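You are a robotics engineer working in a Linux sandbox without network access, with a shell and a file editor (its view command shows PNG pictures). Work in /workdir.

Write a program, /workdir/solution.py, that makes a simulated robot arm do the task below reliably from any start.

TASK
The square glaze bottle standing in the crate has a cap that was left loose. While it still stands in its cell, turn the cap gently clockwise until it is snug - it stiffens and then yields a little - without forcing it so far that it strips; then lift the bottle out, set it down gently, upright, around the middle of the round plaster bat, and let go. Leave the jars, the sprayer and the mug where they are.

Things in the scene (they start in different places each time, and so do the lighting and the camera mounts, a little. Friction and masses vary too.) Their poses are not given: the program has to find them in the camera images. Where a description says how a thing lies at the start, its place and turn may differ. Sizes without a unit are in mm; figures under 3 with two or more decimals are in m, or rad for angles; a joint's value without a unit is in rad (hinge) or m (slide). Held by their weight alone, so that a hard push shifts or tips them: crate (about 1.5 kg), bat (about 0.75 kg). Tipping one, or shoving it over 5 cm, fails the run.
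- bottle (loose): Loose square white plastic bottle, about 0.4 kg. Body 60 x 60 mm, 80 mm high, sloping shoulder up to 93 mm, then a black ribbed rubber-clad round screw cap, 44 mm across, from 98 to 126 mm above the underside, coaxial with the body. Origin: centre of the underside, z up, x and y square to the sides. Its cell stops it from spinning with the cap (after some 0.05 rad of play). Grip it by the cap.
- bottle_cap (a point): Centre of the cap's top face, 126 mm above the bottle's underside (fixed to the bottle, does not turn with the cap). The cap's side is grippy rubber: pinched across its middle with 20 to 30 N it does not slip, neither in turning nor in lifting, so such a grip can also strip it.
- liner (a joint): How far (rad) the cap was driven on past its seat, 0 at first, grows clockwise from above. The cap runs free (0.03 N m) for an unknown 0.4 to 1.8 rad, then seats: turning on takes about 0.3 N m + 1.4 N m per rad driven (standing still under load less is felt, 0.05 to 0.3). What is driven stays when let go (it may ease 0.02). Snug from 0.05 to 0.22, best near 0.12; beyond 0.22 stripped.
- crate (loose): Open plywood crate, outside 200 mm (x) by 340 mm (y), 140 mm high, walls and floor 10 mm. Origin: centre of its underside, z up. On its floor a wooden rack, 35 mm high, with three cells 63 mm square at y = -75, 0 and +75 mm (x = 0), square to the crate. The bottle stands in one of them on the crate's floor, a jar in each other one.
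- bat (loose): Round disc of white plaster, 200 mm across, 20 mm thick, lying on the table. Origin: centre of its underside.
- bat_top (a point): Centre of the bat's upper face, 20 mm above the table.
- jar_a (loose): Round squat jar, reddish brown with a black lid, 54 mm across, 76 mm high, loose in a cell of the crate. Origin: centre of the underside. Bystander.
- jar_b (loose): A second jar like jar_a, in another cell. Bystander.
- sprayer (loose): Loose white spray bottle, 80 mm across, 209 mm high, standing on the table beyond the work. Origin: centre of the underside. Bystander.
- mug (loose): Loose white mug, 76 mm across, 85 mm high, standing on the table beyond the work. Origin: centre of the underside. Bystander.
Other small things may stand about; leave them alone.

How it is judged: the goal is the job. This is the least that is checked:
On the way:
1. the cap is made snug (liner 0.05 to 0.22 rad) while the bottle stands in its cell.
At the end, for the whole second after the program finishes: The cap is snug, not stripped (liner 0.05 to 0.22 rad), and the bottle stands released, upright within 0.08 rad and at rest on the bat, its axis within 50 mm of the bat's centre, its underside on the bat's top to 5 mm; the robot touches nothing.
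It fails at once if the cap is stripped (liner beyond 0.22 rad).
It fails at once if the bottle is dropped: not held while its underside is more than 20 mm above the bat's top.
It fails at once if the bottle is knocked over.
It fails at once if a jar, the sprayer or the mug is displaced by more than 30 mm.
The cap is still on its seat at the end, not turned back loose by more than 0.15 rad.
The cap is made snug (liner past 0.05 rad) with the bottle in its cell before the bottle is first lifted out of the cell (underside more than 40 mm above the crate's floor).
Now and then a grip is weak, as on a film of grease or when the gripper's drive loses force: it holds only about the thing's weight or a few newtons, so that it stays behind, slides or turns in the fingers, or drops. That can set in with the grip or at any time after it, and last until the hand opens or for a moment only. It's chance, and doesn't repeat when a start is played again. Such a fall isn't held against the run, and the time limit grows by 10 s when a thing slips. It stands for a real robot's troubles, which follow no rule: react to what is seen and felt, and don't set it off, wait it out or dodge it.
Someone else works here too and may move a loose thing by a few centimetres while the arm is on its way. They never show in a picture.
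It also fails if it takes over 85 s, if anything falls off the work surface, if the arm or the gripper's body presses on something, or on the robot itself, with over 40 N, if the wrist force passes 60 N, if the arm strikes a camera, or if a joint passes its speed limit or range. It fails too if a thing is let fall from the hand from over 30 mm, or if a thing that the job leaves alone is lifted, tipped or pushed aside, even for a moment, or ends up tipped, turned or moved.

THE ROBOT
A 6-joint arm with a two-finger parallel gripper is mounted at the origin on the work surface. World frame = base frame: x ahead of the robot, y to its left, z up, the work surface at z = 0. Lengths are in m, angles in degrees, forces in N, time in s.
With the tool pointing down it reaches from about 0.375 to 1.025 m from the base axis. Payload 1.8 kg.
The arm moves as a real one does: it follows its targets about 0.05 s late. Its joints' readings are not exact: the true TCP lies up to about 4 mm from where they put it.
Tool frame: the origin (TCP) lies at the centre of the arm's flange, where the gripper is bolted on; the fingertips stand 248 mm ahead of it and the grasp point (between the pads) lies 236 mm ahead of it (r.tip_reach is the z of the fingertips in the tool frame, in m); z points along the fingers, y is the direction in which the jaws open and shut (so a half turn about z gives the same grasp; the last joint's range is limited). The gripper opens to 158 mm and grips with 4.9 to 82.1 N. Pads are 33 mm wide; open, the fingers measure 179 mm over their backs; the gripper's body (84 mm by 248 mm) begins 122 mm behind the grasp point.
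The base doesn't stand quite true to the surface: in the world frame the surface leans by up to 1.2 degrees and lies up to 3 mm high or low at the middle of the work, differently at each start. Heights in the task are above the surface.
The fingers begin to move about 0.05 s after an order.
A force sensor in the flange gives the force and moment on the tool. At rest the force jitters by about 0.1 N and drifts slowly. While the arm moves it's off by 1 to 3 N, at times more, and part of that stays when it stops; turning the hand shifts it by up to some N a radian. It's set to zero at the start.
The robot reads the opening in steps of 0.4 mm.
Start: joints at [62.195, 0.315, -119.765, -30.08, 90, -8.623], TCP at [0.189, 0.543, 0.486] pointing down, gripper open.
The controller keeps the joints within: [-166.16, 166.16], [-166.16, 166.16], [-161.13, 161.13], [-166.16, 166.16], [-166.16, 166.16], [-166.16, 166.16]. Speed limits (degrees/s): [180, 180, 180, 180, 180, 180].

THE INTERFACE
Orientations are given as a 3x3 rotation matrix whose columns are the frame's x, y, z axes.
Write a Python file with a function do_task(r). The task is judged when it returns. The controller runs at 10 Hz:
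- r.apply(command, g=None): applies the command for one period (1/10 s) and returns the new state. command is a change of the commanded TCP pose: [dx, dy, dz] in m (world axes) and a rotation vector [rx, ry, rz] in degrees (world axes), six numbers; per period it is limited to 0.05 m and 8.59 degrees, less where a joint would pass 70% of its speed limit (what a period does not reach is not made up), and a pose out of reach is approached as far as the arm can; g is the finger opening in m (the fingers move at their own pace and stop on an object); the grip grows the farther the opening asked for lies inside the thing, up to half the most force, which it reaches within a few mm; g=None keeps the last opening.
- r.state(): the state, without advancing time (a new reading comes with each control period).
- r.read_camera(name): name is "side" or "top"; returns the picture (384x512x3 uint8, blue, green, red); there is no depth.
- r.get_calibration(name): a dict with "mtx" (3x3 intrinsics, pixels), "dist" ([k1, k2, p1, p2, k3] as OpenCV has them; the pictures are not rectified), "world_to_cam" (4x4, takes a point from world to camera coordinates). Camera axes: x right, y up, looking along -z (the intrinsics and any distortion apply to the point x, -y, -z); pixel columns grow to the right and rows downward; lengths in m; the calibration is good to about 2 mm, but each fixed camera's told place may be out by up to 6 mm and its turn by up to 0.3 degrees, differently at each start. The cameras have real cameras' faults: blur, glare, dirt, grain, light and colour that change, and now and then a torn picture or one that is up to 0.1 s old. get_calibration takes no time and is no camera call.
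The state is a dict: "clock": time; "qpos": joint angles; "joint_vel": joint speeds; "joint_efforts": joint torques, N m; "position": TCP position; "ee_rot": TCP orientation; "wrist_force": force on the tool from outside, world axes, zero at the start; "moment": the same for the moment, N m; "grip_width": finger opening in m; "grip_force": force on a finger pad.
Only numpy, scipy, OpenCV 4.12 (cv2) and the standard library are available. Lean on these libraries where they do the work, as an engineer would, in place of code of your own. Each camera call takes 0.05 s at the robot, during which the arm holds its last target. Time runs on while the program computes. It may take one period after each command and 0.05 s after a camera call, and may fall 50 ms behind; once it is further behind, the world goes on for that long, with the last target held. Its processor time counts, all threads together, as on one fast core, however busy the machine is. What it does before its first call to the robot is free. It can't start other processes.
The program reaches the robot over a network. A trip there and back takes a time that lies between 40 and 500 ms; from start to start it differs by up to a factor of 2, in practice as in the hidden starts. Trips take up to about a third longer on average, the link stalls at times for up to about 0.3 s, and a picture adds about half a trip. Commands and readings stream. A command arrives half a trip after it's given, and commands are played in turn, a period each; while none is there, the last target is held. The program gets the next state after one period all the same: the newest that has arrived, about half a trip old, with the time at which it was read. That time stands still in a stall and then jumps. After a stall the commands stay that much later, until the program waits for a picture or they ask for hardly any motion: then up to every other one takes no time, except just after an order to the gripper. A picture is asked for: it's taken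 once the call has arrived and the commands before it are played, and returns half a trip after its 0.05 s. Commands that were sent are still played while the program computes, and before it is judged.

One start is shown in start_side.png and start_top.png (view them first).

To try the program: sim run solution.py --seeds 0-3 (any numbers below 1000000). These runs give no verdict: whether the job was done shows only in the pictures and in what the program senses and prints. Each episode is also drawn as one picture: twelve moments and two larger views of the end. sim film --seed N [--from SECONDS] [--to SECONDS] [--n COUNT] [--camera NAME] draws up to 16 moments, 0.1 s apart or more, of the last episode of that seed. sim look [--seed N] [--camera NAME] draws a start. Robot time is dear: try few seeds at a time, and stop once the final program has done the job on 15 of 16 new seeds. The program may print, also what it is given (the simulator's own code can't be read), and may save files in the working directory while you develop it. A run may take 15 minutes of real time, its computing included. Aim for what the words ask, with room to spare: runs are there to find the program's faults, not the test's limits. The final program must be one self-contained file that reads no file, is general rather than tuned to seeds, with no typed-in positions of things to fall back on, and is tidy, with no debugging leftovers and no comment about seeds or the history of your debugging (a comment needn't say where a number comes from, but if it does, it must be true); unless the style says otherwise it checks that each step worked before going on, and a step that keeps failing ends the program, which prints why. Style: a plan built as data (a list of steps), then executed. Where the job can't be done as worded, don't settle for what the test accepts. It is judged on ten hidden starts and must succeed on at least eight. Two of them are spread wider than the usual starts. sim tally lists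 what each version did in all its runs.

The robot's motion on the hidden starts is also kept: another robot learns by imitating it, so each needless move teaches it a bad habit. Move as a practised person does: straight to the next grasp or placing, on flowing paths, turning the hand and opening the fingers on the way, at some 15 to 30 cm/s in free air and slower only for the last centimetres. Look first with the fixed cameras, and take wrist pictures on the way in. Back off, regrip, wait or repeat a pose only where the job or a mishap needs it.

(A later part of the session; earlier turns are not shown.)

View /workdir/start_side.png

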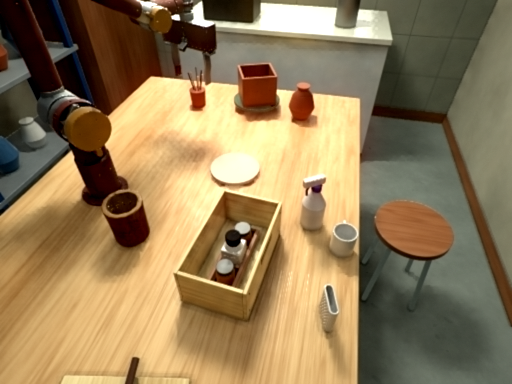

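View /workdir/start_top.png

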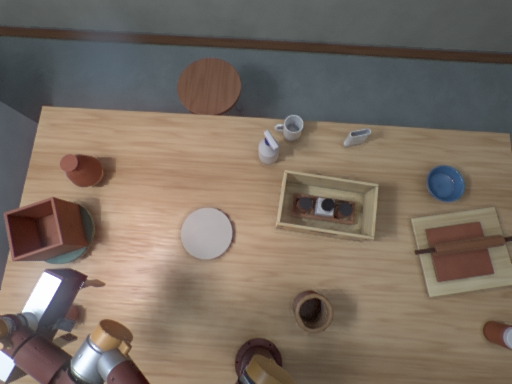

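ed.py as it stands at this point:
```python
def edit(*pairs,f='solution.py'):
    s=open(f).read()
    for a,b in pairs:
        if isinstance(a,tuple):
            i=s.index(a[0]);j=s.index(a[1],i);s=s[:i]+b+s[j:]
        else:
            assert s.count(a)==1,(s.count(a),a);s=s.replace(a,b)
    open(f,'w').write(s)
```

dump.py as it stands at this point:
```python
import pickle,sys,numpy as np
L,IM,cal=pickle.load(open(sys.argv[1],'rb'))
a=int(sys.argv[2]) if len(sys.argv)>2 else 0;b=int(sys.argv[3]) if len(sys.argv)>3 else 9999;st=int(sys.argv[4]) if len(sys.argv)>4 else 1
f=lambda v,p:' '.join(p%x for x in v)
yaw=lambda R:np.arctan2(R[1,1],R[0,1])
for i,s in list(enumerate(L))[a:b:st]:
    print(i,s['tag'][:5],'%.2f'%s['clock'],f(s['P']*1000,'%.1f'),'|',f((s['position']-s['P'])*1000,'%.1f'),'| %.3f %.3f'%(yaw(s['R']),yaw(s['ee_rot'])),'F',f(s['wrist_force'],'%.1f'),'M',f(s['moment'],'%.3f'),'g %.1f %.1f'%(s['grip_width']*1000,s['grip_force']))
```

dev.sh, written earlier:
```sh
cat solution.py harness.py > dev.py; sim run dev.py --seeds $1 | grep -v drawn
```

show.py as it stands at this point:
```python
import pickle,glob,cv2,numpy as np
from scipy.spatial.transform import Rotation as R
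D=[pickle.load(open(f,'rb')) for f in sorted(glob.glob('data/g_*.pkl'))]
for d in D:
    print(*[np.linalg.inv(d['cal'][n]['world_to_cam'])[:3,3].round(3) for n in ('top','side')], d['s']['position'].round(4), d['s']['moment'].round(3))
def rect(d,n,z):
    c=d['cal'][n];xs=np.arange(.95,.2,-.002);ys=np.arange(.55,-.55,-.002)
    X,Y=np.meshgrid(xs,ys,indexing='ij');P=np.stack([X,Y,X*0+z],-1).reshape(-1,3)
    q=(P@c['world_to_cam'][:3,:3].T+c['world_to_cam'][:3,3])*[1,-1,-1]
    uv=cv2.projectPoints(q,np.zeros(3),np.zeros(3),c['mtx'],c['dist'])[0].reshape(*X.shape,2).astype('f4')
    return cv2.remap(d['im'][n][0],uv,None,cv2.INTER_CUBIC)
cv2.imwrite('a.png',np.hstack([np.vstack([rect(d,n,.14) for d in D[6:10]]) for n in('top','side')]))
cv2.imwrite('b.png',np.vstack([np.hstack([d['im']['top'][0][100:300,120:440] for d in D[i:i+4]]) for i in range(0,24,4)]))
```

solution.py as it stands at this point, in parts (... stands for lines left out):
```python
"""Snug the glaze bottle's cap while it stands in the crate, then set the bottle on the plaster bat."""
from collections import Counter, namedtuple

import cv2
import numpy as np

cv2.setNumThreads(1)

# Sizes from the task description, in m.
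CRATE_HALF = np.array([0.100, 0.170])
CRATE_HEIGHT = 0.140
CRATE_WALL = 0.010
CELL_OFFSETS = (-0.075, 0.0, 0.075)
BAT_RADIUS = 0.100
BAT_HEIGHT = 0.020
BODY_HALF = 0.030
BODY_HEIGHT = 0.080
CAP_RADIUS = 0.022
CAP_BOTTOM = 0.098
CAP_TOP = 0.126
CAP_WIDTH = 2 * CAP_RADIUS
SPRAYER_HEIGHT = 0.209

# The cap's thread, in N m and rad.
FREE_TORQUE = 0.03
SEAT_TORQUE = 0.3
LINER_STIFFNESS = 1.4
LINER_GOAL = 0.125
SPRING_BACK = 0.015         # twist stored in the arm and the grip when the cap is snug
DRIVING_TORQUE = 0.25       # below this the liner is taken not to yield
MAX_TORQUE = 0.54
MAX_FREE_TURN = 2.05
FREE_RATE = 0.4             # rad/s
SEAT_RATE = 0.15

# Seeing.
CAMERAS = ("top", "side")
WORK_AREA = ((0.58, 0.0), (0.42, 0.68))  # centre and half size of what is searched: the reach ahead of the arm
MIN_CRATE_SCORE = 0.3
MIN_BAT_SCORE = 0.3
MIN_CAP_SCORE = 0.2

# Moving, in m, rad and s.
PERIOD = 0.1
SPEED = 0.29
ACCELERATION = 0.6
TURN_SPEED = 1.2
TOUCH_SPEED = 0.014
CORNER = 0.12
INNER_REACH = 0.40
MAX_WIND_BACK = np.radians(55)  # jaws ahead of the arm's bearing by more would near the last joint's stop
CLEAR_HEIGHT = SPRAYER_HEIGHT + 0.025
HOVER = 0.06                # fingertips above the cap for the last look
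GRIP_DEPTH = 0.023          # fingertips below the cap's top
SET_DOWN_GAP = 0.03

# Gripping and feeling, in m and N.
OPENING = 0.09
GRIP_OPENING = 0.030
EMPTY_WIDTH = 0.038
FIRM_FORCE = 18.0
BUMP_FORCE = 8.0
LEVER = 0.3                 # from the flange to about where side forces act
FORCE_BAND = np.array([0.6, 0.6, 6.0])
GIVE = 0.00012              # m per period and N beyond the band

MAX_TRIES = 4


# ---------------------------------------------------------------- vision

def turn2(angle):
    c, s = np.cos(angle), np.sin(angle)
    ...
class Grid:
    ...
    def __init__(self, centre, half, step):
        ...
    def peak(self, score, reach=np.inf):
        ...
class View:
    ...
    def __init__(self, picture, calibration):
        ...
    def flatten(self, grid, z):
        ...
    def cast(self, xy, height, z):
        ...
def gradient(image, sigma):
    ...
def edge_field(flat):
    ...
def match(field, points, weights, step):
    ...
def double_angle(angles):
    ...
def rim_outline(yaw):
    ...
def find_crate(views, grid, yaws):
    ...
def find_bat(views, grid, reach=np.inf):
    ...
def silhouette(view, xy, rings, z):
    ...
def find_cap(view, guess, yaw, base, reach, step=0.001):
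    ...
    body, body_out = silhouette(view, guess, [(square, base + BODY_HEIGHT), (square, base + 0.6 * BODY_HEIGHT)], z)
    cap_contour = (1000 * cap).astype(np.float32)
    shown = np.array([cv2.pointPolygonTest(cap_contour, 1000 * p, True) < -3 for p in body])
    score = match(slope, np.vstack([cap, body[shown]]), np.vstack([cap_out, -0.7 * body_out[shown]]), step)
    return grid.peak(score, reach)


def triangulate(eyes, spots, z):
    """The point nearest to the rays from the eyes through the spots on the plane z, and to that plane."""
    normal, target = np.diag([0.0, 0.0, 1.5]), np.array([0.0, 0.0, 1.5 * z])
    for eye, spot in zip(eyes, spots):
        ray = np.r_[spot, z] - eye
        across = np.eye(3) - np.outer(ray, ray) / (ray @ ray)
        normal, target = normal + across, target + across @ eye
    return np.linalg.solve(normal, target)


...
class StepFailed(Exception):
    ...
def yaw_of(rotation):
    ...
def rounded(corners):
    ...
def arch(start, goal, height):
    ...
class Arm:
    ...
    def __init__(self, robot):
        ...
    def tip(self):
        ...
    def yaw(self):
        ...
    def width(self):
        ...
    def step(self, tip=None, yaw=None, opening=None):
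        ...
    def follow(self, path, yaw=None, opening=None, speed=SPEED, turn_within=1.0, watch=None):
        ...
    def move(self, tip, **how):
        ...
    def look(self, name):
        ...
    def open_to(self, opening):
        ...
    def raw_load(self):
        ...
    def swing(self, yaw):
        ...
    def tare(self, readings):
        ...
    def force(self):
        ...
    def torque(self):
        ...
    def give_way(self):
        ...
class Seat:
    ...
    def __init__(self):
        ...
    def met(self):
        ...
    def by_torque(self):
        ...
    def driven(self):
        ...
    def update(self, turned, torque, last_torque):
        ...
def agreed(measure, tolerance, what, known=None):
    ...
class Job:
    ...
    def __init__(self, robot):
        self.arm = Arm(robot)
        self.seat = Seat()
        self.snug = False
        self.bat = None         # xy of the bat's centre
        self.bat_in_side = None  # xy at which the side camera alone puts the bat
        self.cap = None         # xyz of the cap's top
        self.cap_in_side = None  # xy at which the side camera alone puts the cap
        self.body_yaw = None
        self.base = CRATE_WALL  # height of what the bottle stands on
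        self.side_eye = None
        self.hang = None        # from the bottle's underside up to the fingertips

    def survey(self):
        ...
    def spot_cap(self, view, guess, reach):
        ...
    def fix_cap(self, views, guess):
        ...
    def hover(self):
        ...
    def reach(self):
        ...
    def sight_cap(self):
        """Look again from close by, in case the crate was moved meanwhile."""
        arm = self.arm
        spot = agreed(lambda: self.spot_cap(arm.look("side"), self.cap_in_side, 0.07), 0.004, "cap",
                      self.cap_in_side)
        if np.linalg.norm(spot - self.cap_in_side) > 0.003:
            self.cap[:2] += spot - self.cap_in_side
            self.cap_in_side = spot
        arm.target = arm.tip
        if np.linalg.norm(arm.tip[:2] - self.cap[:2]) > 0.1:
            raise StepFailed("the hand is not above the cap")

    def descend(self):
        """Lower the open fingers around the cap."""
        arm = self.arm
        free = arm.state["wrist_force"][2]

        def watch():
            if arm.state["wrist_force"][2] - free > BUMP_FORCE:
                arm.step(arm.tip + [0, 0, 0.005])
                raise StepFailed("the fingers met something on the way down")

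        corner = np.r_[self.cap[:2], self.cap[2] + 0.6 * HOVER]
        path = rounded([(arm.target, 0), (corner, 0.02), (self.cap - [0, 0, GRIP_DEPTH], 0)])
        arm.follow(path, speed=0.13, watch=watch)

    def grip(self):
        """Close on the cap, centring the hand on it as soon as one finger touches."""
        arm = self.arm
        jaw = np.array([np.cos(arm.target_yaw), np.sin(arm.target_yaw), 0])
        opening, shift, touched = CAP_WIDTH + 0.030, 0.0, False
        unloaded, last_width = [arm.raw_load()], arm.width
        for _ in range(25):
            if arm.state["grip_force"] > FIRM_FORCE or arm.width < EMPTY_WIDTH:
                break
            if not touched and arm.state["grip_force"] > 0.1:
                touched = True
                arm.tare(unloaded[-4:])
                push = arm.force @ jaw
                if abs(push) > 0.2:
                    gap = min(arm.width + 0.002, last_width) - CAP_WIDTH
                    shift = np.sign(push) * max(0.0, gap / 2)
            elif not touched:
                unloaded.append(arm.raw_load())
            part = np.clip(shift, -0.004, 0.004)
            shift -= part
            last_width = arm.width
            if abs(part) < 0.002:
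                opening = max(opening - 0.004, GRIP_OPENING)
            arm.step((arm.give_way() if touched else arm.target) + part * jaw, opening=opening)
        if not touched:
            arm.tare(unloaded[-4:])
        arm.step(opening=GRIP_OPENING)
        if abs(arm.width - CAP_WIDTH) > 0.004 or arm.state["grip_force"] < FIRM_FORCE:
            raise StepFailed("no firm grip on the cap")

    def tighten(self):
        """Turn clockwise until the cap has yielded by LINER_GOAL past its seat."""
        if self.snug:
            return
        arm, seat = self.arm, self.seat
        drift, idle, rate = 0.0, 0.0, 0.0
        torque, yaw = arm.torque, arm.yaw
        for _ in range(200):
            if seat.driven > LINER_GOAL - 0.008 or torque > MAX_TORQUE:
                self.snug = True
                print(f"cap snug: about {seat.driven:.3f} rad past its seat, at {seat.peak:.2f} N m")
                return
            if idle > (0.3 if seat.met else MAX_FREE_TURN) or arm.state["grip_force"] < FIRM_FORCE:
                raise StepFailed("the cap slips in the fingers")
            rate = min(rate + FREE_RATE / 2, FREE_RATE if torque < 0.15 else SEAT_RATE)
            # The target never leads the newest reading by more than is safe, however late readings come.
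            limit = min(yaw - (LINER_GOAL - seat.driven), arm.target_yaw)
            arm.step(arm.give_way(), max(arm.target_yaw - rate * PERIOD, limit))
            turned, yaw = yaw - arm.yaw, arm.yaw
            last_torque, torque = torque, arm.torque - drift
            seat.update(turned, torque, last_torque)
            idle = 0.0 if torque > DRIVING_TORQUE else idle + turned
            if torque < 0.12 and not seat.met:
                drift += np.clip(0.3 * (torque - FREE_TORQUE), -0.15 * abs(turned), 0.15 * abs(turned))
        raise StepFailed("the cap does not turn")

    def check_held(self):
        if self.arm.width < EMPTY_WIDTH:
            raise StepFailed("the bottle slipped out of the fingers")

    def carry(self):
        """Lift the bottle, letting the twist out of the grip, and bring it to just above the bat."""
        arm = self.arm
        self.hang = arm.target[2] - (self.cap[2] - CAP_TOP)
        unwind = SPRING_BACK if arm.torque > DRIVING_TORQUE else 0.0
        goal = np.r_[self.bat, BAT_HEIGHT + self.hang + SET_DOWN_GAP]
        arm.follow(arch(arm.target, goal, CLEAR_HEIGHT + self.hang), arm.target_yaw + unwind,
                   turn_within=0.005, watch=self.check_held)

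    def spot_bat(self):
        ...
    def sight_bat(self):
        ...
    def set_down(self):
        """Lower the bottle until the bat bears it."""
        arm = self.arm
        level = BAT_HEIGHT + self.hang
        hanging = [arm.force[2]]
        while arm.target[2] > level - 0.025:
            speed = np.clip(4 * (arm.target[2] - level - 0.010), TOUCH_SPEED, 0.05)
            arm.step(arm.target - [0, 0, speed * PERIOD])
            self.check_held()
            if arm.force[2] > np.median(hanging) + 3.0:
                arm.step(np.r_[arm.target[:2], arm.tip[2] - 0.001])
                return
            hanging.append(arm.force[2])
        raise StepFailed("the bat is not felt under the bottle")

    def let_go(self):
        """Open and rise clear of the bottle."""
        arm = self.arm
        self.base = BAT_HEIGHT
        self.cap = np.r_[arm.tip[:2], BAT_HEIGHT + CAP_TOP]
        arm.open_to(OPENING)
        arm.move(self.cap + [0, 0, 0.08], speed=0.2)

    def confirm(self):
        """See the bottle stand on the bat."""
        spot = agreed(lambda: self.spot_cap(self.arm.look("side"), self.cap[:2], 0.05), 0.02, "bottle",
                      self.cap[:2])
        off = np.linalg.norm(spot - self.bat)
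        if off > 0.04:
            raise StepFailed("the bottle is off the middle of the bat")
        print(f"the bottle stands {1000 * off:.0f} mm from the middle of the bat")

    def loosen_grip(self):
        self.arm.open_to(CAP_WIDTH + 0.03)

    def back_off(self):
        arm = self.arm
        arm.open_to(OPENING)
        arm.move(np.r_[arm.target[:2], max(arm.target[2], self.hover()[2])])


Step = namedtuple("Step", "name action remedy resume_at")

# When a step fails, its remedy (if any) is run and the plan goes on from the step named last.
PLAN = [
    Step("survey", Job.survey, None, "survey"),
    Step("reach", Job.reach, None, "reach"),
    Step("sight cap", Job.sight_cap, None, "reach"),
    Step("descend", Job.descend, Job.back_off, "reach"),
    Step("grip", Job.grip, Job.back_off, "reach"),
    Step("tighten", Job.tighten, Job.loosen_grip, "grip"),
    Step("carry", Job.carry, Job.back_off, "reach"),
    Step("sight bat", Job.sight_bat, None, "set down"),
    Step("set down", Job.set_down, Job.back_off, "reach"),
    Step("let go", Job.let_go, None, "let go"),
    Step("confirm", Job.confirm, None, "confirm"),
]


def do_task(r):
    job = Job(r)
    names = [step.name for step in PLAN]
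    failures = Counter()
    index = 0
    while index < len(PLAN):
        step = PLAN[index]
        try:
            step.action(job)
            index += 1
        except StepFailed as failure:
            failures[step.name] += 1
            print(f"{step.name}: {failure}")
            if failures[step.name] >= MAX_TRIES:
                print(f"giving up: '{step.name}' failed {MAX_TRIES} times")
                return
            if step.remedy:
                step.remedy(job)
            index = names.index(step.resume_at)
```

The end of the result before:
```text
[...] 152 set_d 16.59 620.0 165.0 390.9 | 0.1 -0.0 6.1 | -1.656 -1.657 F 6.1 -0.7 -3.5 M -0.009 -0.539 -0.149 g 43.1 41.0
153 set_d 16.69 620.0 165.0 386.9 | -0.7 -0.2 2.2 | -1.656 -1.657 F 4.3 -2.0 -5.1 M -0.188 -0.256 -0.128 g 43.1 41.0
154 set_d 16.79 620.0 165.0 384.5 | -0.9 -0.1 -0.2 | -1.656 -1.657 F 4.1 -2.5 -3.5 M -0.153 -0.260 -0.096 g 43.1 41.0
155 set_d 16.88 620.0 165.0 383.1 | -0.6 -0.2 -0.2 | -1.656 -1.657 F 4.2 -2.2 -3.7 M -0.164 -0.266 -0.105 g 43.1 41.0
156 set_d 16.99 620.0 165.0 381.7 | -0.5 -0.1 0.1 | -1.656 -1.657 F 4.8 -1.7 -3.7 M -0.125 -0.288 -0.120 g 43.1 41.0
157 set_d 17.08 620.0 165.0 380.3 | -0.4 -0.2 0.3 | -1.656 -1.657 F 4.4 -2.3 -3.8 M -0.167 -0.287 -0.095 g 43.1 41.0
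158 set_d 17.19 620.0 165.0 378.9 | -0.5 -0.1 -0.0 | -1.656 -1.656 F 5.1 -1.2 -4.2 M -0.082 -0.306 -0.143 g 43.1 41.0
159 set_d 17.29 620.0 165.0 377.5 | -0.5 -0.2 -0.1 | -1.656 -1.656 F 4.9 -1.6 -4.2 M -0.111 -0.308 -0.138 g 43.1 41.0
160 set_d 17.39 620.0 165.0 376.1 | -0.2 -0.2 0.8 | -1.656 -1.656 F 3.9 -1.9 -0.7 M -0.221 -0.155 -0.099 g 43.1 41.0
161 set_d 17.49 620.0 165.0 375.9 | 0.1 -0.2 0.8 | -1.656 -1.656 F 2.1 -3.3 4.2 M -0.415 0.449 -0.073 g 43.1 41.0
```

```bash
cd /workdir; cat > bias.py <<'E'
import pickle,glob,numpy as np
yaw=lambda s:(np.arctan2(s['ee_rot'][1,1],s['ee_rot'][0,1])+1.5*np.pi)%(2*np.pi)-1.5*np.pi
for f in sorted(glob.glob('logs/r_*.pkl')):
    L=pickle.load(open(f,'rb'))[0]
    G=[s for s in L if s['tag']=='grip' and s['grip_force']==0][-4:];C=[s for s in L if s['tag']=='let_go'][3:]
    T=[s for s in L if s['tag']=='tighten'];K=[s for s in L if s['tag']=='carry']
    m=lambda S:np.median([s['moment'] for s in S],0)
    a,b=yaw(G[0])+.334,yaw(C[0])+.334;g,c=m(G),m(C)
    rot=complex(*g[:2])*(np.exp(1j*b)-1)/(np.exp(1j*a)-1)
    pk=max(s['moment'][2] for s in T[-2:]+K[:2])
    print(f[5:14],'%.2f %.2f'%(a,b),'obs',c.round(2),'lin',(g*b/a).round(2),'rot',np.round([rot.real,rot.imag],2),'Tq liner %.3f'%((pk-m(K[10:])[2]-.3)/1.4),np.round(K[0]['seat'],3),'fz %.1f %.1f %.1f'%tuple(np.median([s['wrist_force'][2] for s in S]) for S in(G,K,C)))
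E
python3 bias.py
```

```text
r_411_183 0.68 -0.67 obs [-0.02 -0.01 -0.08] lin [ 0.03 -0.   -0.09] rot [ 0.02 -0.02] Tq liner 0.127 [0.149 0.099] fz 0.1 -4.3 -0.6
r_418_177 0.78 -0.17 obs [-0.07 -0.   -0.  ] lin [ 0.01 -0.01 -0.  ] rot [ 0.01 -0.01] Tq liner 0.153 [0.117 0.131] fz -0.9 -4.9 -1.4
r_446_40. 0.68 -1.10 obs [-0.08 -0.01  0.03] lin [ 0.04 -0.02  0.03] rot [ 0.01 -0.04] Tq liner 0.122 [0.123 0.112] fz 0.1 -3.8 0.2
r_455_354 0.63 -1.32 obs [-0.16 -0.3  -0.12] lin [ 0.29 -0.19 -0.01] rot [ 0.01 -0.33] Tq liner 0.154 [0.137 0.107] fz -0.1 -4.3 0.1
r_484_27. 0.68 -0.33 obs [-0.07  0.01  0.01] lin [ 0.   -0.01  0.03] rot [-0.   -0.01] Tq liner 0.118 [0.127 0.123] fz -0.7 -3.4 -0.6
r_518_66. 0.59 -0.44 obs [-0.08 -0.12 -0.02] lin [ 0.02 -0.16 -0.01] rot [-0.06 -0.15] Tq liner 0.154 [0.114 0.132] fz -0.1 -4.6 -0.2
r_524_275 0.55 -0.76 obs [-0.12 -0.11  0.12] lin [ 0.03 -0.16  0.1 ] rot [-0.08 -0.14] Tq liner 0.104 [0.115 0.136] fz 0.1 -3.5 0.2
r_549_250 0.63 -0.62 obs [-0.12 -0.01 -0.01] lin [ 0.01 -0.06  0.  ] rot [-0.03 -0.06] Tq liner 0.140 [0.125 0.124] fz 0.4 -4.4 0.2
r_557_71. 0.58 -1.09 obs [ 0.11 -0.05 -0.04] lin [ 0.13  0.22 -0.02] rot [0.24 0.05] Tq liner 0.124 [0.13  0.105] fz -0.6 -4.1 -0.9
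r_571_172 0.64 0.06 obs [-0.08 -0.   -0.  ] lin [-0. -0. -0.] rot [-0.01  0.  ] Tq liner 0.161 [0.093 0.145] fz -0.1 -4.2 -0.8
r_598_171 0.62 -1.22 obs [ 0.01 -0.05  0.09] lin [0.04 0.04 0.06] rot [ 0.05 -0.01] Tq liner 0.107 [0.12  0.119] fz -1.0 -4.3 -0.6
r_614_293 0.46 -1.34 obs [-0.02 -0.01 -0.03] lin [ 0.06 -0.05 -0.05] rot [ 0.   -0.07] Tq liner 0.134 [0.107 0.129] fz -0.0 -3.5 -0.6
```

```bash
cd /workdir; python3 - <<'E'
import pickle,numpy as np
for f,t in(('614_293',13.7),('418_177',12.0),('411_183',12.0),('598_171',14.6)):
    L=pickle.load(open(f'logs/r_{f}.pkl','rb'))[0]
    for s in L:
        if abs(s['clock']-t)<.16: print(f,s['tag'],round(s['clock'],2),((s['position']-np.r_[L[0]['bat'],.236+.02])*1000).round())
E
python3 - <<'E'
from ed import edit
edit(
("LINER_GOAL = 0.125","LINER_GOAL = 0.122"),
("FREE_TORQUE = 0.03","FREE_TORQUE = 0.035"),
("MIN_CAP_SCORE = 0.2\n","MIN_CAP_SCORE = 0.2\nMIN_SEARCH_SCORE = 0.28     # stricter, for a bottle that could be anywhere\n"),
("BUMP_FORCE = 8.0\n","BUMP_FORCE = 8.0\nBEARING_FORCE = 2.8         # most of the bottle's weight\n"),
("MAX_TRIES = 4","MAX_TRIES = 3"),
("        self.hang = None        # from the bottle's underside up to the fingertips\n","        self.hang = None        # from the bottle's underside up to the fingertips\n        self.pulls = []         # vertical force readings with the bottle hanging\n"),
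(("        arm.target = arm.tip\n","\n    def descend"),'''        missed = np.linalg.norm(arm.tip - arm.target)
        arm.target = arm.tip
        if missed > 0.02:
            raise StepFailed("the hand has not arrived above the cap")
'''),
("""        for _ in range(25):
            if arm.state["grip_force"] > FIRM_FORCE or arm.width < EMPTY_WIDTH:
                break
""","""        for _ in range(20):
            if arm.width < CAP_WIDTH - 0.0005 and abs(shift) < 1e-4:
                break
"""),
(("        arm.step(opening=GRIP_OPENING)\n","\n    def tighten"),'''        arm.step(opening=GRIP_OPENING)
        if abs(arm.width - CAP_WIDTH) > 0.003:
            raise StepFailed("the cap is not between the fingers")

    def squeeze(self):
        """Make sure that the grip is firm."""
        for _ in range(5):
            if self.arm.state["grip_force"] > FIRM_FORCE:
                return
            self.arm.step()
        raise StepFailed("the grip is weak")
'''),
("""            raise StepFailed("the bottle slipped out of the fingers")
""","""            raise StepFailed("the bottle slipped out of the fingers")
        self.pulls.append(self.arm.force[2])
"""),
("        unwind = SPRING","        self.pulls = []\n        unwind = SPRING"),
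(("        hanging = [arm.force[2]]","\n    def let_go"),'''        bearing = np.median(self.pulls) + BEARING_FORCE
        while arm.target[2] > level - 0.025:
            speed = np.clip(4 * (arm.target[2] - level - 0.010), TOUCH_SPEED, 0.05)
            arm.step(arm.target - [0, 0, speed * PERIOD])
            self.check_held()
            if arm.force[2] > bearing and self.is_borne(bearing):
                return
        raise StepFailed("the bat is not felt under the bottle")

    def is_borne(self, bearing):
        """Stop, and tell a lasting contact from a jolt."""
        arm = self.arm
        stop = np.r_[arm.target[:2], min(arm.tip[2] - 0.0015, arm.target[2] + 0.003)]
        for _ in range(3):
            arm.step(stop)
            if arm.force[2] < bearing:
                return False
        return True
'''),
("        off = np.linalg.norm(spot - self.bat)\n","        off = np.linalg.norm(spot - self.bat_in_side)\n"),
(("    def loosen_grip","def do_task"),'''    def loosen_grip(self):
        """Open for a fresh grip, winding the hand back if the last joint has no room for a full turn."""
        arm = self.arm
        arm.open_to(CAP_WIDTH + 0.03)
        if arm.state["qpos"][5] > WRIST_STOP - np.degrees(MAX_FREE_TURN + 0.3):
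            arm.move(arm.target, yaw=arm.target_yaw + MAX_FREE_TURN)

    def back_off(self):
        """Open and rise straight up, clear of the cap."""
        arm = self.arm
        arm.open_to(OPENING)
        if arm.target[2] < self.hover()[2]:
            arm.move(np.r_[arm.target[:2], self.hover()[2]])

    def recover(self):
        """After a slip: a bottle that was still over its place has stayed there, any other is looked for."""
        stayed = np.linalg.norm(self.arm.tip[:2] - self.cap[:2]) < 0.025
        self.back_off()
        return None if stayed else self.search()

    def search(self):
        """Swing out of the cameras' way and look around for the bottle standing upright."""
        arm = self.arm
        around = arm.tip[:2]
        aside = np.r_[turn2(0.6) @ around, max(arm.target[2], CLEAR_HEIGHT)]
        arm.follow(arch(arm.target, aside, CLEAR_HEIGHT))
        views = [arm.look(name) for name in CAMERAS]
        score, xy, self.body_yaw = find_bottle(views, around)
        if score < MIN_SEARCH_SCORE:
            raise StepFailed("no upright bottle is seen; it has fallen over or is hidden")
        off_bat = np.linalg.norm(xy - self.bat)
        if off_bat < BAT_RADIUS:
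            self.base = BAT_HEIGHT
        elif self.base == BAT_HEIGHT or np.linalg.norm(xy - self.cap[:2]) > 0.08:
            self.base = 0.0
        self.fix_cap(views, xy)
        return "confirm" if self.snug and off_bat < 0.03 else None


Step = namedtuple("Step", "name action remedy resume_at")

# When a step fails, its remedy (if any) is run. The plan goes on at resume_at, or where the remedy says.
PLAN = [
    Step("survey", Job.survey, None, "survey"),
    Step("reach", Job.reach, None, "reach"),
    Step("sight cap", Job.sight_cap, Job.search, "reach"),
    Step("descend", Job.descend, Job.back_off, "reach"),
    Step("grip", Job.grip, Job.back_off, "reach"),
    Step("squeeze", Job.squeeze, Job.loosen_grip, "grip"),
    Step("tighten", Job.tighten, Job.loosen_grip, "grip"),
    Step("carry", Job.carry, Job.recover, "reach"),
    Step("sight bat", Job.sight_bat, None, "set down"),
    Step("set down", Job.set_down, None, "let go"),
    Step("let go", Job.let_go, None, "let go"),
    Step("confirm", Job.confirm, Job.search, "reach"),
]


'''),
("""            if step.remedy:
                step.remedy(job)
            index = names.index(step.resume_at)
""","""            try:
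                resume_at = step.remedy(job) if step.remedy else None
            except StepFailed as hopeless:
                print(f"giving up: {hopeless}")
                return
            index = names.index(resume_at or step.resume_at)
"""),
("CLEAR_HEIGHT =","WRIST_STOP = 166.0          # degrees\nCLEAR_HEIGHT ="),
("def triangulate(",'''def find_bottle(views, around):
    """Best (score, xy, yaw) of an upright bottle within some 0.3 m that both cameras see."""
    top, side = views
    best = (-1.0, around, 0.0)
    for tile in product(np.arange(-0.24, 0.25, 0.12), repeat=2):
        _, xy, yaw = max(((*find_cap(top, around + tile, yaw, CRATE_WALL, 0.09, 0.003), yaw)
                          for yaw in np.radians([0, 30, 60])), key=lambda fit: fit[0])
        score = min(find_cap(view, xy, yaw, CRATE_WALL, reach, 0.002)[0] for view, reach in ((top, 0.01), (side, 0.03)))
        best = max(best, (score, xy, yaw), key=lambda fit: fit[0])
    return best


def triangulate('''),
("namedtuple\n\nimport","namedtuple\nfrom itertools import product\n\nimport"),
)
E
cat > t2.py <<'E'
import pickle,glob,time
from solution import *
D=[pickle.load(open(f,'rb')) for f in sorted(glob.glob('data/g_*.pkl'))]
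rng=np.random.default_rng(0)
for i,d in enumerate(D):
    o=[]
    for k in(0,1):
        V=[View(d['im'][n][k],d['cal'][n]) for n in('top','side')]
        t=time.time()
        s,c,y=find_crate(V,Grid(*WORK_AREA,.007),np.radians(np.arange(-90,90,5)));sb,b=find_bat(V,Grid(*WORK_AREA,.005))
        cells=[c+turn2(y)@[0,o] for o in CELL_OFFSETS];sc=[sum(find_cap(v,x,y,.01,.025,.002)[0] for v in V) for x in cells];x=cells[np.argmax(sc)]
        o.append([find_cap(v,x,y,.01,.035) for v in V]);t=time.time()-t
    wide=find_cap(V[1],o[1][1][1]+rng.uniform(-.03,.03,2),y,.01,.07)
    t1=time.time();fb=find_bottle(V,x+rng.uniform(-.2,.2,2));t1=time.time()-t1
    far=find_bottle(V,np.array([.6,-np.sign(x[1])*.45]))
    print(i,'%.2f %.2f %.2f'%(s,sb,find_bat(V[1:],Grid(b,.2,.003),.02)[0]),np.round(np.sort(sc),2),[('%.2f'%o[0][j][0],((o[0][j][1]-o[1][j][1])*1000).round().tolist()) for j in(0,1)],((wide[1]-o[1][1][1])*1000).round(),'search %.2f'%fb[0],((fb[1]-o[1][0][1])*1000).round(),'far %.2f %.2f'%(far[0],np.linalg.norm(far[1]-x)),'%.2f %.2f'%(t,t1))
E
python3 t2.py
```

```text
614_293 carry 13.61 [ -1.   2. 209.]
614_293 carry 13.71 [ -1.   3. 183.]
614_293 carry 13.81 [ -0.   2. 163.]
418_177 carry 11.93 [ -5. -23. 311.]
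418_177 carry 12.03 [  1.  -9. 290.]
418_177 carry 12.12 [  2.  -6. 263.]
411_183 carry 11.85 [  0.   3. 209.]
411_183 carry 11.96 [  0.   3. 181.]
411_183 carry 12.06 [  0.   3. 163.]
598_171 carry 14.51 [ -1.  -0. 197.]
598_171 carry 14.62 [ -1.  -0. 172.]
598_171 carry 14.7 [ -1.  -0. 159.]
0 0.62 0.86 0.96 [0.16 0.22 0.83] [('0.52', [0.0, 0.0]), ('0.37', [0.0, -1.0])] [1. 0.] search 0.31 [ 1. -7.] far 0.14 0.92 0.59 1.33
1 0.66 0.97 1.07 [0.2  0.31 0.97] [('0.45', [0.0, -1.0]), ('0.56', [0.0, 1.0])] [1. 1.] search 0.40 [6. 5.] far 0.09 0.64 0.63 1.51
2 0.66 0.98 1.08 [0.19 0.21 0.82] [('0.43', [1.0, 0.0]), ('0.44', [0.0, 0.0])] [-0.  1.] search 0.38 [ 1. -2.] far 0.11 0.79 0.62 1.30
3 0.59 0.77 0.92 [0.18 0.33 0.89] [('0.41', [0.0, 0.0]), ('0.52', [0.0, 0.0])] [ 0. -1.] search 0.34 [-1. -1.] far 0.15 0.92 0.51 1.18
4 0.59 0.90 0.98 [0.17 0.2  0.89] [('0.52', [0.0, 0.0]), ('0.38', [0.0, 0.0])] [ 1. -1.] search 0.37 [-0. -1.] far 0.14 0.68 0.56 1.29
5 0.67 0.76 0.68 [0.22 0.22 0.91] [('0.45', [0.0, 0.0]), ('0.51', [0.0, 0.0])] [-1. -1.] search 0.37 [-3. -2.] far 0.15 1.10 0.54 1.31
6 0.62 0.85 0.98 [0.19 0.24 0.99] [('0.57', [0.0, 0.0]), ('0.49', [0.0, 0.0])] [1. 0.] search 0.45 [-2. -2.] far 0.10 0.86 0.58 1.56
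7 0.68 0.93 1.01 [0.2  0.23 0.95] [('0.46', [0.0, -1.0]), ('0.53', [0.0, 0.0])] [1. 0.] search 0.40 [-2.  2.] far 0.11 0.98 0.59 1.35
8 0.66 0.80 1.04 [0.26 0.28 0.9 ] [('0.45', [0.0, 0.0]), ('0.50', [0.0, 0.0])] [-2.  2.] search 0.39 [ 0. -5.] far 0.14 0.87 0.54 1.34
9 0.62 0.99 1.04 [0.08 0.22 0.88] [('0.57', [0.0, 0.0]), ('0.36', [0.0, -1.0])] [-1.  2.] search 0.32 [ 1. -3.] far 0.11 0.85 0.60 1.34
10 0.62 0.89 0.97 [0.16 0.19 0.94] [('0.61', [0.0, 0.0]), ('0.36', [0.0, 1.0])] [0. 0.] search 0.33 [-0. -2.] far 0.12 0.61 0.57 1.31
11 0.59 0.69 0.95 [0.15 0.22 0.8 ] [('0.31', [0.0, 0.0]), ('0.44', [0.0, 0.0])] [0. 0.] search 0.33 [-1.  0.] far 0.07 0.82 0.55 1.32
12 0.61 0.96 0.94 [0.19 0.26 1.06] [('0.55', [0.0, 0.0]), ('0.53', [0.0, 0.0])] [ 0. -0.] search 0.49 [1. 1.] far 0.11 0.52 0.61 1.46
13 0.69 0.86 1.09 [0.21 0.26 0.99] [('0.48', [0.0, 0.0]), ('0.55', [0.0, 0.0])] [ 1. -0.] search 0.42 [-2.  0.] far 0.12 0.96 0.57 1.28
14 0.64 0.82 1.02 [0.16 0.2  0.8 ] [('0.37', [0.0, 0.0]), ('0.48', [0.0, 0.0])] [0. 1.] search 0.34 [ 1. -3.] far 0.13 0.97 0.54 1.32
15 0.55 0.97 1.12 [0.09 0.2  0.87] [('0.54', [0.0, 0.0]), ('0.38', [0.0, 0.0])] [ 0. -1.] search 0.36 [-3. -5.] far 0.09 0.64 0.58 1.31
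16 0.56 0.93 1.05 [0.14 0.27 0.93] [('0.37', [-1.0, 1.0]), ('0.59', [0.0, 0.0])] [-0.  0.] search 0.37 [-0. -2.] far 0.13 0.57 0.58 1.31
17 0.70 0.73 0.82 [0.17 0.25 0.89] [('0.54', [0.0, 0.0]), ('0.42', [-1.0, 1.0])] [-1.  0.] search 0.39 [ 2. -3.] far 0.10 0.72 0.65 1.42
18 0.63 0.82 0.75 [0.2  0.34 0.99] [('0.51', [0.0, 0.0]), ('0.52', [0.0, 0.0])] [0. 1.] search 0.45 [1. 1.] far 0.09 0.98 0.56 1.33
19 0.56 0.95 1.04 [0.13 0.18 0.98] [('0.45', [0.0, 0.0]), ('0.57', [0.0, 0.0])] [0. 1.] search 0.39 [-0.  1.] far 0.09 0.41 0.55 1.34
20 0.67 0.88 1.04 [0.13 0.3  1.02] [('0.49', [0.0, 0.0]), ('0.58', [0.0, 0.0])] [ 0. -0.] search 0.46 [-0. -1.] far 0.10 0.58 0.53 1.29
21 0.65 0.96 1.03 [0.26 0.37 0.96] [('0.57', [0.0, 0.0]), ('0.45', [0.0, -1.0])] [-0.  0.] search 0.42 [5. 1.] far 0.08 0.83 0.58 1.53
22 0.67 0.65 0.47 [0.16 0.29 1.  ] [('0.50', [0.0, 0.0]), ('0.53', [0.0, 0.0])] [-0.  1.] search 0.47 [-6. -5.] far 0.11 0.90 0.55 1.31
23 0.65 0.98 1.09 [0.25 0.26 0.98] [('0.46', [0.0, 0.0]), ('0.56', [0.0, 0.0])] [-1. -0.] search 0.44 [-3.  3.] far 0.10 0.90 0.58 1.36
```

```bash
cd /workdir; python3 - <<'E'
from ed import edit
edit(("MIN_SEARCH_SCORE = 0.28","MIN_SEARCH_SCORE = 0.24"),
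("""            if arm.width < CAP_WIDTH - 0.0005 and abs(shift) < 1e-4:
""","""            closed = arm.state["grip_force"] > FIRM_FORCE or arm.width < CAP_WIDTH - 0.0005
            if closed and shift == 0:
"""))
E
mkdir -p old; mv logs/* old; bash dev.sh 12-19; bash dev.sh 8; python3 bias.py
```

```text
seed 12: ran (18.35 s, 0.09 s of it while the program computed)
  peaks (forces smoothed over 0.04 s; joint_speed as a share of its limit): {'wrist_N': 10.67, 'joint_speed': 0.32}
  printed:
    cap snug: about 0.117 rad past its seat, at 0.48 N m
    the bottle stands 15 mm from the middle of the bat
    /workdir/logs/r_416_147.pkl capmove [0. 0. 0.] batmove [0. 0.] gripshift [4.2 1.9 0. ]
    seat [0.108 0.126] turnshift [10.1 -3.1  0. ] n 47 maxM 1.42 nimg 7 setdown 19
seed 13: ran (20.59 s, 0.1 s of it while the program computed)
  peaks (forces smoothed over 0.04 s; joint_speed as a share of its limit): {'wrist_N': 16.1, 'joint_speed': 0.3}; upsets: ['bat was moved 32 mm at 2.8 s']
  printed:
    cap snug: about 0.117 rad past its seat, at 0.43 N m
    the bottle stands 4 mm from the middle of the bat
    /workdir/logs/r_513_205.pkl capmove [0. 0. 0.] batmove [-18. -24.] gripshift [0. 0. 0.]
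    seat [0.138 0.095] turnshift [ 3.8 -1.5  0. ] n 57 maxM 0.84 nimg 8 setdown 17
seed 14: ran (20.73 s, 0.12 s of it while the program computed)
  peaks (forces smoothed over 0.04 s; joint_speed as a share of its limit): {'wrist_N': 19.51, 'joint_speed': 0.27}
  printed:
    cap snug: about 0.116 rad past its seat, at 0.46 N m
    the bottle stands 9 mm from the middle of the bat
    /workdir/logs/r_633_232.pkl capmove [0. 0. 0.] batmove [0. 0.] gripshift [4.8 0.9 0. ]
    seat [0.117 0.116] turnshift [ 2.6 -4.2  0. ] n 53 maxM 0.86 nimg 7 setdown 24
seed 15: ran (16.4 s, 0.1 s of it while the program computed)
  peaks (forces smoothed over 0.04 s; joint_speed as a share of its limit): {'wrist_N': 15.51, 'joint_speed': 0.3}
  printed:
    cap snug: about 0.116 rad past its seat, at 0.45 N m
    the bottle stands 2 mm from the middle of the bat
    /workdir/logs/r_476_176.pkl capmove [0. 0. 0.] batmove [0. 0.] gripshift [1.7 0.4 0. ]
    seat [0.127 0.104] turnshift [0.5 0.2 0. ] n 29 maxM 0.62 nimg 7 setdown 24
seed 16: ran (20.3 s, 0.11 s of it while the program computed)
  peaks (forces smoothed over 0.04 s; joint_speed as a share of its limit): {'wrist_N': 9.49, 'joint_speed': 0.28}; upsets: ['bat was moved 20 mm at 14.2 s']
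  printed:
    cap snug: about 0.117 rad past its seat, at 0.44 N m
    the bottle stands 7 mm from the middle of the bat
    /workdir/logs/r_596_392.pkl capmove [0. 0. 0.] batmove [18. -6.] gripshift [4.2 1.7 0. ]
    seat [0.135 0.099] turnshift [-0.5  2.5  0. ] n 36 maxM 0.76 nimg 8 setdown 22
seed 17: ran (17.57 s, 0.12 s of it while the program computed)
  peaks (forces smoothed over 0.04 s; joint_speed as a share of its limit): {'wrist_N': 10.05, 'joint_speed': 0.28}
  printed:
    cap snug: about 0.122 rad past its seat, at 0.49 N m
    the bottle stands 10 mm from the middle of the bat
    /workdir/logs/r_578_144.pkl capmove [0. 0. 0.] batmove [0. 0.] gripshift [6.6 1.1 0. ]
    seat [0.111 0.134] turnshift [ 2.8 -2.1  0. ] n 41 maxM 0.99 nimg 7 setdown 23
seed 18: ran (18.78 s, 0.11 s of it while the program computed)
  peaks (forces smoothed over 0.04 s; joint_speed as a share of its limit): {'wrist_N': 18.76, 'joint_speed': 0.25}; upsets: ['bat was moved 35 mm at 12.9 s']
  printed:
    cap snug: about 0.119 rad past its seat, at 0.45 N m
    the bottle stands 9 mm from the middle of the bat
    /workdir/logs/r_648_231.pkl capmove [0. 0. 0.] batmove [30. 21.] gripshift [4.8 0.7 0. ]
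    seat [0.129 0.108] turnshift [ 5.2 -1.6  0. ] n 35 maxM 1.14 nimg 8 setdown 18
seed 19: ran (18.55 s, 0.11 s of it while the program computed)
  peaks (forces smoothed over 0.04 s; joint_speed as a share of its limit): {'wrist_N': 16.27, 'joint_speed': 0.29}
  printed:
    cap snug: about 0.116 rad past its seat, at 0.43 N m
    the bottle stands 5 mm from the middle of the bat
    /workdir/logs/r_563_250.pkl capmove [0. 0. 0.] batmove [0. 0.] gripshift [-3.3 -0.9  0. ]
    seat [0.139 0.093] turnshift [4.2 0.9 0. ] n 32 maxM 1.58 nimg 7 setdown 17
8 run
seed 8: ran (17.5 s, 0.12 s of it while the program computed)
  peaks (forces smoothed over 0.04 s; joint_speed as a share of its limit): {'wrist_N': 12.1, 'joint_speed': 0.35}; upsets: ['bat was moved 16 mm at 11.9 s']
  printed:
    cap snug: about 0.120 rad past its seat, at 0.44 N m
    the bottle stands 4 mm from the middle of the bat
    /workdir/logs/r_411_183.pkl capmove [0. 0. 0.] batmove [ 9. 15.] gripshift [4.6 1.6 0. ]
    seat [0.141 0.099] turnshift [-7.2 -0.1  0.1] n 39 maxM 2.19 nimg 8 setdown 19
1 run
r_411_183 0.68 -0.66 obs [-0.04 -0.01 -0.07] lin [ 0.03 -0.01 -0.09] rot [ 0.02 -0.02] Tq liner 0.124 [0.141 0.099] fz 0.1 -4.3 -0.1
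r_416_147 0.78 -0.89 obs [-0.14 -0.02  0.02] lin [ 0.04 -0.03 -0.05] rot [-0.   -0.05] Tq liner 0.151 [0.108 0.126] fz -0.1 -4.2 -0.2
r_476_176 0.60 -0.23 obs [-0.02  0.01 -0.  ] lin [ 0.02  0.01 -0.02] rot [0.02 0.01] Tq liner 0.119 [0.127 0.104] fz 0.6 -2.9 0.5
r_513_205 0.71 -1.11 obs [-0.05  0.02 -0.08] lin [ 0.13 -0.02 -0.02] rot [ 0.06 -0.11] Tq liner 0.116 [0.138 0.095] fz 0.3 -2.9 -0.5
r_563_250 0.64 -0.42 obs [-0.04 -0.01 -0.  ] lin [ 0.03 -0.01  0.  ] rot [ 0.02 -0.02] Tq liner 0.113 [0.139 0.093] fz -0.4 -5.1 -1.1
r_578_144 0.51 -0.94 obs [-0.01  0.11  0.09] lin [0.09 0.1  0.07] rot [0.13 0.02] Tq liner 0.108 [0.111 0.134] fz 0.5 -4.0 -0.4
r_596_392 0.71 -0.45 obs [-0.04  0.08 -0.07] lin [ 0.    0.07 -0.03] rot [0.04 0.06] Tq liner 0.130 [0.135 0.099] fz 0.4 -3.7 0.2
r_633_232 0.52 -1.39 obs [-0.07 -0.01  0.01] lin [ 0.1  -0.   -0.01] rot [ 0.05 -0.07] Tq liner 0.116 [0.117 0.116] fz -0.0 -4.9 -0.9
r_648_231 0.48 -0.71 obs [-0.03 -0.02 -0.07] lin [ 0.02 -0.   -0.05] rot [ 0.02 -0.01] Tq liner 0.143 [0.129 0.108] fz -0.4 -3.5 -0.5
```

```bash
cd /workdir; for f in 633_232 648_231 563_250; do python3 dump.py logs/r_$f.pkl | grep -E "set_d|let_g" | tail -26 | head -18; echo; done; python3 dump.py logs/r_633_232.pkl | awk '{print}' | grep -E "carry" | head -6; ls -t pics | head -12
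```

```text
155 set_d 16.67 470.0 260.0 374.7 | -0.7 0.3 1.6 | -1.729 -1.729 F -0.1 1.3 -5.0 M -0.058 -0.031 -0.001 g 43.1 41.0
156 set_d 16.76 470.0 260.0 373.3 | -0.6 0.3 1.9 | -1.729 -1.729 F -0.3 0.8 -4.2 M -0.062 -0.062 0.006 g 43.1 41.0
157 set_d 16.87 470.0 260.0 371.9 | -0.7 0.3 1.7 | -1.729 -1.729 F -0.5 0.1 -4.9 M -0.061 -0.043 0.007 g 43.1 41.0
158 set_d 16.97 470.0 260.0 370.5 | -0.7 0.3 1.7 | -1.729 -1.729 F 0.2 0.7 -4.2 M -0.040 -0.046 0.001 g 43.1 41.0
159 set_d 17.07 470.0 260.0 369.1 | -0.7 0.3 1.7 | -1.729 -1.729 F -0.5 1.4 -4.7 M -0.072 -0.058 -0.001 g 43.1 41.0
160 set_d 17.17 470.0 260.0 367.7 | -0.7 0.3 1.7 | -1.729 -1.728 F -0.5 1.1 -4.4 M -0.044 -0.039 0.004 g 43.1 41.0
161 set_d 17.27 470.0 260.0 366.3 | -0.7 0.3 1.7 | -1.729 -1.728 F -0.7 1.9 -4.4 M -0.075 -0.058 0.016 g 43.1 41.0
162 set_d 17.37 470.0 260.0 364.9 | -0.7 0.3 1.7 | -1.729 -1.728 F -0.1 1.5 -4.6 M -0.065 -0.044 0.010 g 43.1 41.0
163 set_d 17.38 470.0 260.0 363.5 | -0.7 0.3 2.8 | -1.729 -1.728 F -0.3 1.4 -4.6 M -0.055 -0.044 0.000 g 43.1 41.0
164 set_d 17.56 470.0 260.0 362.1 | -0.7 0.3 1.8 | -1.729 -1.728 F -0.1 0.9 -4.5 M -0.052 -0.041 0.006 g 43.1 41.0
165 set_d 17.67 470.0 260.0 360.7 | -0.6 0.3 2.0 | -1.729 -1.728 F -3.4 -0.3 1.6 M -0.399 0.679 0.009 g 43.1 41.0
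166 set_d 17.75 470.0 260.0 361.2 | -0.2 0.5 1.3 | -1.729 -1.728 F -4.1 0.5 5.1 M -0.359 0.805 0.023 g 43.1 41.0
167 set_d 17.86 470.0 260.0 361.2 | 0.3 0.6 1.5 | -1.729 -1.728 F -6.5 -1.8 11.2 M -0.811 1.583 0.011 g 43.1 41.0
168 set_d 17.97 470.0 260.0 361.2 | 0.8 0.8 1.7 | -1.729 -1.728 F -7.6 -2.3 17.9 M -1.118 2.184 -0.007 g 43.1 41.0
169 let_g 18.05 470.0 260.0 361.2 | 0.7 0.8 1.7 | -1.729 -1.728 F -8.1 -2.6 17.7 M -1.161 2.203 -0.014 g 43.1 41.0
170 let_g 18.17 470.0 260.0 361.2 | 0.7 0.8 1.7 | -1.729 -1.728 F -7.8 -2.6 17.2 M -1.150 2.197 -0.015 g 43.1 41.0
171 let_g 18.26 470.0 260.0 361.2 | -0.2 0.3 -1.4 | -1.729 -1.729 F -1.6 -0.1 -2.3 M -0.181 0.096 0.003 g 59.4 0.0
172 let_g 18.37 470.0 260.0 364.1 | -0.0 0.5 -3.5 | -1.729 -1.728 F 0.2 0.8 0.1 M -0.073 -0.068 -0.000 g 85.0 0.0

131 set_d 14.68 625.0 141.0 380.3 | 0.0 -0.6 2.0 | -1.042 -1.042 F 1.8 1.1 -4.4 M -0.005 -0.048 -0.060 g 43.1 40.9
132 set_d 14.79 625.0 141.0 378.9 | -0.3 -0.3 2.0 | -1.042 -1.042 F 1.3 2.2 -4.4 M 0.081 -0.056 -0.063 g 43.1 40.9
133 set_d 14.89 625.0 141.0 377.5 | -0.4 -0.5 2.0 | -1.042 -1.042 F 1.7 0.9 -3.8 M -0.024 -0.064 -0.052 g 43.1 40.9
134 set_d 14.99 625.0 141.0 376.1 | -0.6 -0.4 1.7 | -1.042 -1.042 F 1.0 1.8 -3.2 M 0.067 -0.003 -0.079 g 43.1 40.9
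135 set_d 15.09 625.0 141.0 374.7 | -0.6 -0.5 1.6 | -1.042 -1.042 F 1.5 0.6 -2.7 M -0.017 -0.022 -0.053 g 43.1 40.9
136 set_d 15.19 625.0 141.0 373.3 | -0.6 -0.4 1.6 | -1.042 -1.042 F 2.0 1.4 -3.8 M 0.028 -0.056 -0.069 g 43.1 40.9
137 set_d 15.28 625.0 141.0 371.9 | -0.6 -0.5 1.7 | -1.042 -1.042 F 2.3 1.1 -3.8 M -0.020 -0.048 -0.065 g 43.1 40.9
138 set_d 15.38 625.0 141.0 370.5 | -0.6 -0.4 1.6 | -1.042 -1.042 F 1.3 0.6 -4.3 M 0.022 -0.058 -0.049 g 43.1 40.9
139 set_d 15.49 625.0 141.0 369.1 | -0.4 -0.5 2.4 | -1.042 -1.042 F 0.3 1.4 -1.6 M 0.054 0.179 -0.060 g 43.1 40.9
140 set_d 15.59 625.0 141.0 367.7 | -0.1 -0.6 3.6 | -1.042 -1.042 F -1.8 0.5 5.3 M -0.118 1.057 -0.031 g 43.1 40.9
141 set_d 15.68 625.0 141.0 369.8 | 0.2 -0.3 1.6 | -1.042 -1.041 F -5.6 0.2 14.3 M -0.333 2.319 -0.033 g 43.1 40.9
142 set_d 15.78 625.0 141.0 369.8 | 0.6 -0.5 1.3 | -1.042 -1.042 F -6.0 -0.9 15.9 M -0.462 2.403 -0.009 g 43.1 40.9
143 set_d 15.88 625.0 141.0 369.8 | 0.6 -0.3 1.5 | -1.042 -1.042 F -5.7 -0.1 15.1 M -0.314 2.149 -0.027 g 43.1 40.9
144 let_g 15.99 625.0 141.0 369.8 | 0.6 -0.4 1.4 | -1.042 -1.042 F -6.2 -0.4 17.4 M -0.400 2.475 -0.016 g 43.1 40.9
145 let_g 16.07 625.0 141.0 369.8 | 0.6 -0.3 0.2 | -1.042 -1.042 F 3.6 1.7 1.5 M 0.022 -0.143 -0.059 g 48.0 0.0
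146 let_g 16.07 625.0 141.0 369.8 | 0.6 -0.3 0.2 | -1.042 -1.042 F 3.6 1.7 1.5 M 0.022 -0.143 -0.059 g 48.0 0.0
147 let_g 16.29 625.0 141.0 369.8 | -0.2 -0.6 -1.4 | -1.042 -1.043 F 2.5 1.0 -0.9 M -0.067 -0.019 -0.054 g 88.4 0.0
148 let_g 16.38 625.0 141.0 372.5 | -0.5 -0.3 -4.9 | -1.042 -1.042 F 0.7 1.0 -0.6 M -0.003 0.032 -0.041 g 89.9 0.0

128 set_d 14.45 510.0 300.0 383.1 | -0.3 -0.8 0.2 | -0.758 -0.759 F 1.1 -0.3 -5.0 M -0.013 -0.075 0.002 g 43.1 41.0
129 set_d 14.55 510.0 300.0 381.7 | -0.3 -0.6 0.2 | -0.758 -0.759 F 0.4 -0.0 -5.3 M 0.066 -0.022 0.015 g 43.1 41.0
130 set_d 14.65 510.0 300.0 380.3 | -0.3 -0.7 0.5 | -0.758 -0.759 F -0.0 -0.3 -5.1 M -0.015 -0.036 0.004 g 43.1 41.0
131 set_d 14.75 510.0 300.0 378.9 | -0.3 -0.7 0.6 | -0.758 -0.759 F -0.2 0.1 -5.1 M 0.017 -0.028 -0.004 g 43.1 41.0
132 set_d 14.79 510.0 300.0 377.5 | -0.4 -0.7 1.4 | -0.758 -0.759 F 0.5 -0.5 -4.6 M -0.021 -0.026 0.009 g 43.1 41.0
133 set_d 14.95 510.0 300.0 376.1 | -0.4 -0.7 0.4 | -0.758 -0.759 F 0.3 1.2 -4.8 M -0.012 -0.020 -0.002 g 43.1 41.0
134 set_d 15.04 510.0 300.0 374.7 | -0.4 -0.7 0.5 | -0.758 -0.759 F 1.4 -0.1 -5.1 M -0.017 -0.024 0.003 g 43.1 41.0
135 set_d 15.15 510.0 300.0 373.3 | -0.4 -0.7 0.4 | -0.758 -0.759 F 1.6 0.2 -5.4 M -0.010 -0.032 0.008 g 43.1 41.0
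136 set_d 15.25 510.0 300.0 371.9 | -0.4 -0.7 0.4 | -0.758 -0.759 F 1.1 0.2 -4.1 M -0.020 -0.020 0.015 g 43.1 41.0
137 set_d 15.30 510.0 300.0 370.5 | -0.4 -0.7 1.1 | -0.758 -0.758 F 0.4 -0.6 -2.0 M -0.185 0.117 0.014 g 43.1 41.0
138 set_d 15.30 510.0 300.0 370.1 | -0.4 -0.7 1.5 | -0.758 -0.758 F 0.4 -0.6 -2.0 M -0.185 0.117 0.014 g 43.1 41.0
139 set_d 15.30 510.0 300.0 370.1 | -0.4 -0.7 1.5 | -0.758 -0.758 F 0.4 -0.6 -2.0 M -0.185 0.117 0.014 g 43.1 41.0
140 set_d 15.65 510.0 300.0 370.1 | 0.3 -0.1 1.4 | -0.758 -0.758 F -1.5 -2.0 6.7 M -0.463 0.810 0.039 g 43.1 40.9
141 let_g 15.75 510.0 300.0 370.1 | 0.3 -0.1 1.3 | -0.758 -0.758 F -1.7 -2.5 7.1 M -0.542 0.899 0.035 g 43.1 40.9
142 let_g 15.80 510.0 300.0 370.1 | 0.2 -0.1 1.4 | -0.758 -0.758 F -2.0 -2.0 6.4 M -0.515 0.905 0.038 g 43.1 40.9
143 let_g 15.94 510.0 300.0 370.1 | -0.2 -0.1 -0.3 | -0.758 -0.758 F 0.2 -0.3 -1.4 M -0.064 -0.004 -0.002 g 57.1 0.0
144 let_g 16.05 510.0 300.0 370.1 | -0.5 -0.2 -1.3 | -0.758 -0.758 F 0.9 0.7 -2.2 M -0.026 -0.008 -0.009 g 84.2 0.0
145 let_g 16.14 510.0 300.0 372.8 | -0.5 -0.2 -4.0 | -0.758 -0.758 F 0.7 0.6 -1.6 M -0.046 -0.005 -0.005 g 89.2 0.0

111 carry 12.09 641.4 -235.5 362.7 | 0.1 2.2 -4.8 | -1.733 -1.739 F -1.6 -1.2 0.0 M -0.753 0.119 0.466 g 43.1 41.0
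112 carry 12.19 641.4 -235.5 371.7 | 0.4 1.9 -13.8 | -1.729 -1.735 F 0.3 -2.2 -1.0 M -1.156 -0.390 0.276 g 43.1 41.0
113 carry 12.29 641.4 -235.5 386.6 | -0.3 2.0 -26.5 | -1.729 -1.729 F 3.0 -3.8 -9.8 M -1.764 -1.349 0.301 g 43.1 41.1
114 carry 12.39 641.4 -235.5 407.6 | -0.5 2.2 -35.2 | -1.729 -1.729 F 1.0 -1.6 -8.6 M -1.268 -0.954 0.177 g 43.1 41.1
115 carry 12.49 641.4 -235.5 434.5 | -0.4 2.2 -42.7 | -1.729 -1.729 F 1.3 -1.4 -8.2 M -1.064 -0.723 0.113 g 43.1 41.1
116 carry 12.59 641.4 -235.5 463.4 | -0.4 3.5 -47.8 | -1.729 -1.729 F -1.0 2.3 -6.1 M 0.039 -0.012 0.016 g 43.1 41.0
film_47_8.png
film_46_19.png
film_46_18.png
film_46_17.png
film_46_16.png
film_46_15.png
film_46_14.png
film_46_13.png
film_46_12.png
film_38_11.png
film_38_10.png
film_38_9.png
```

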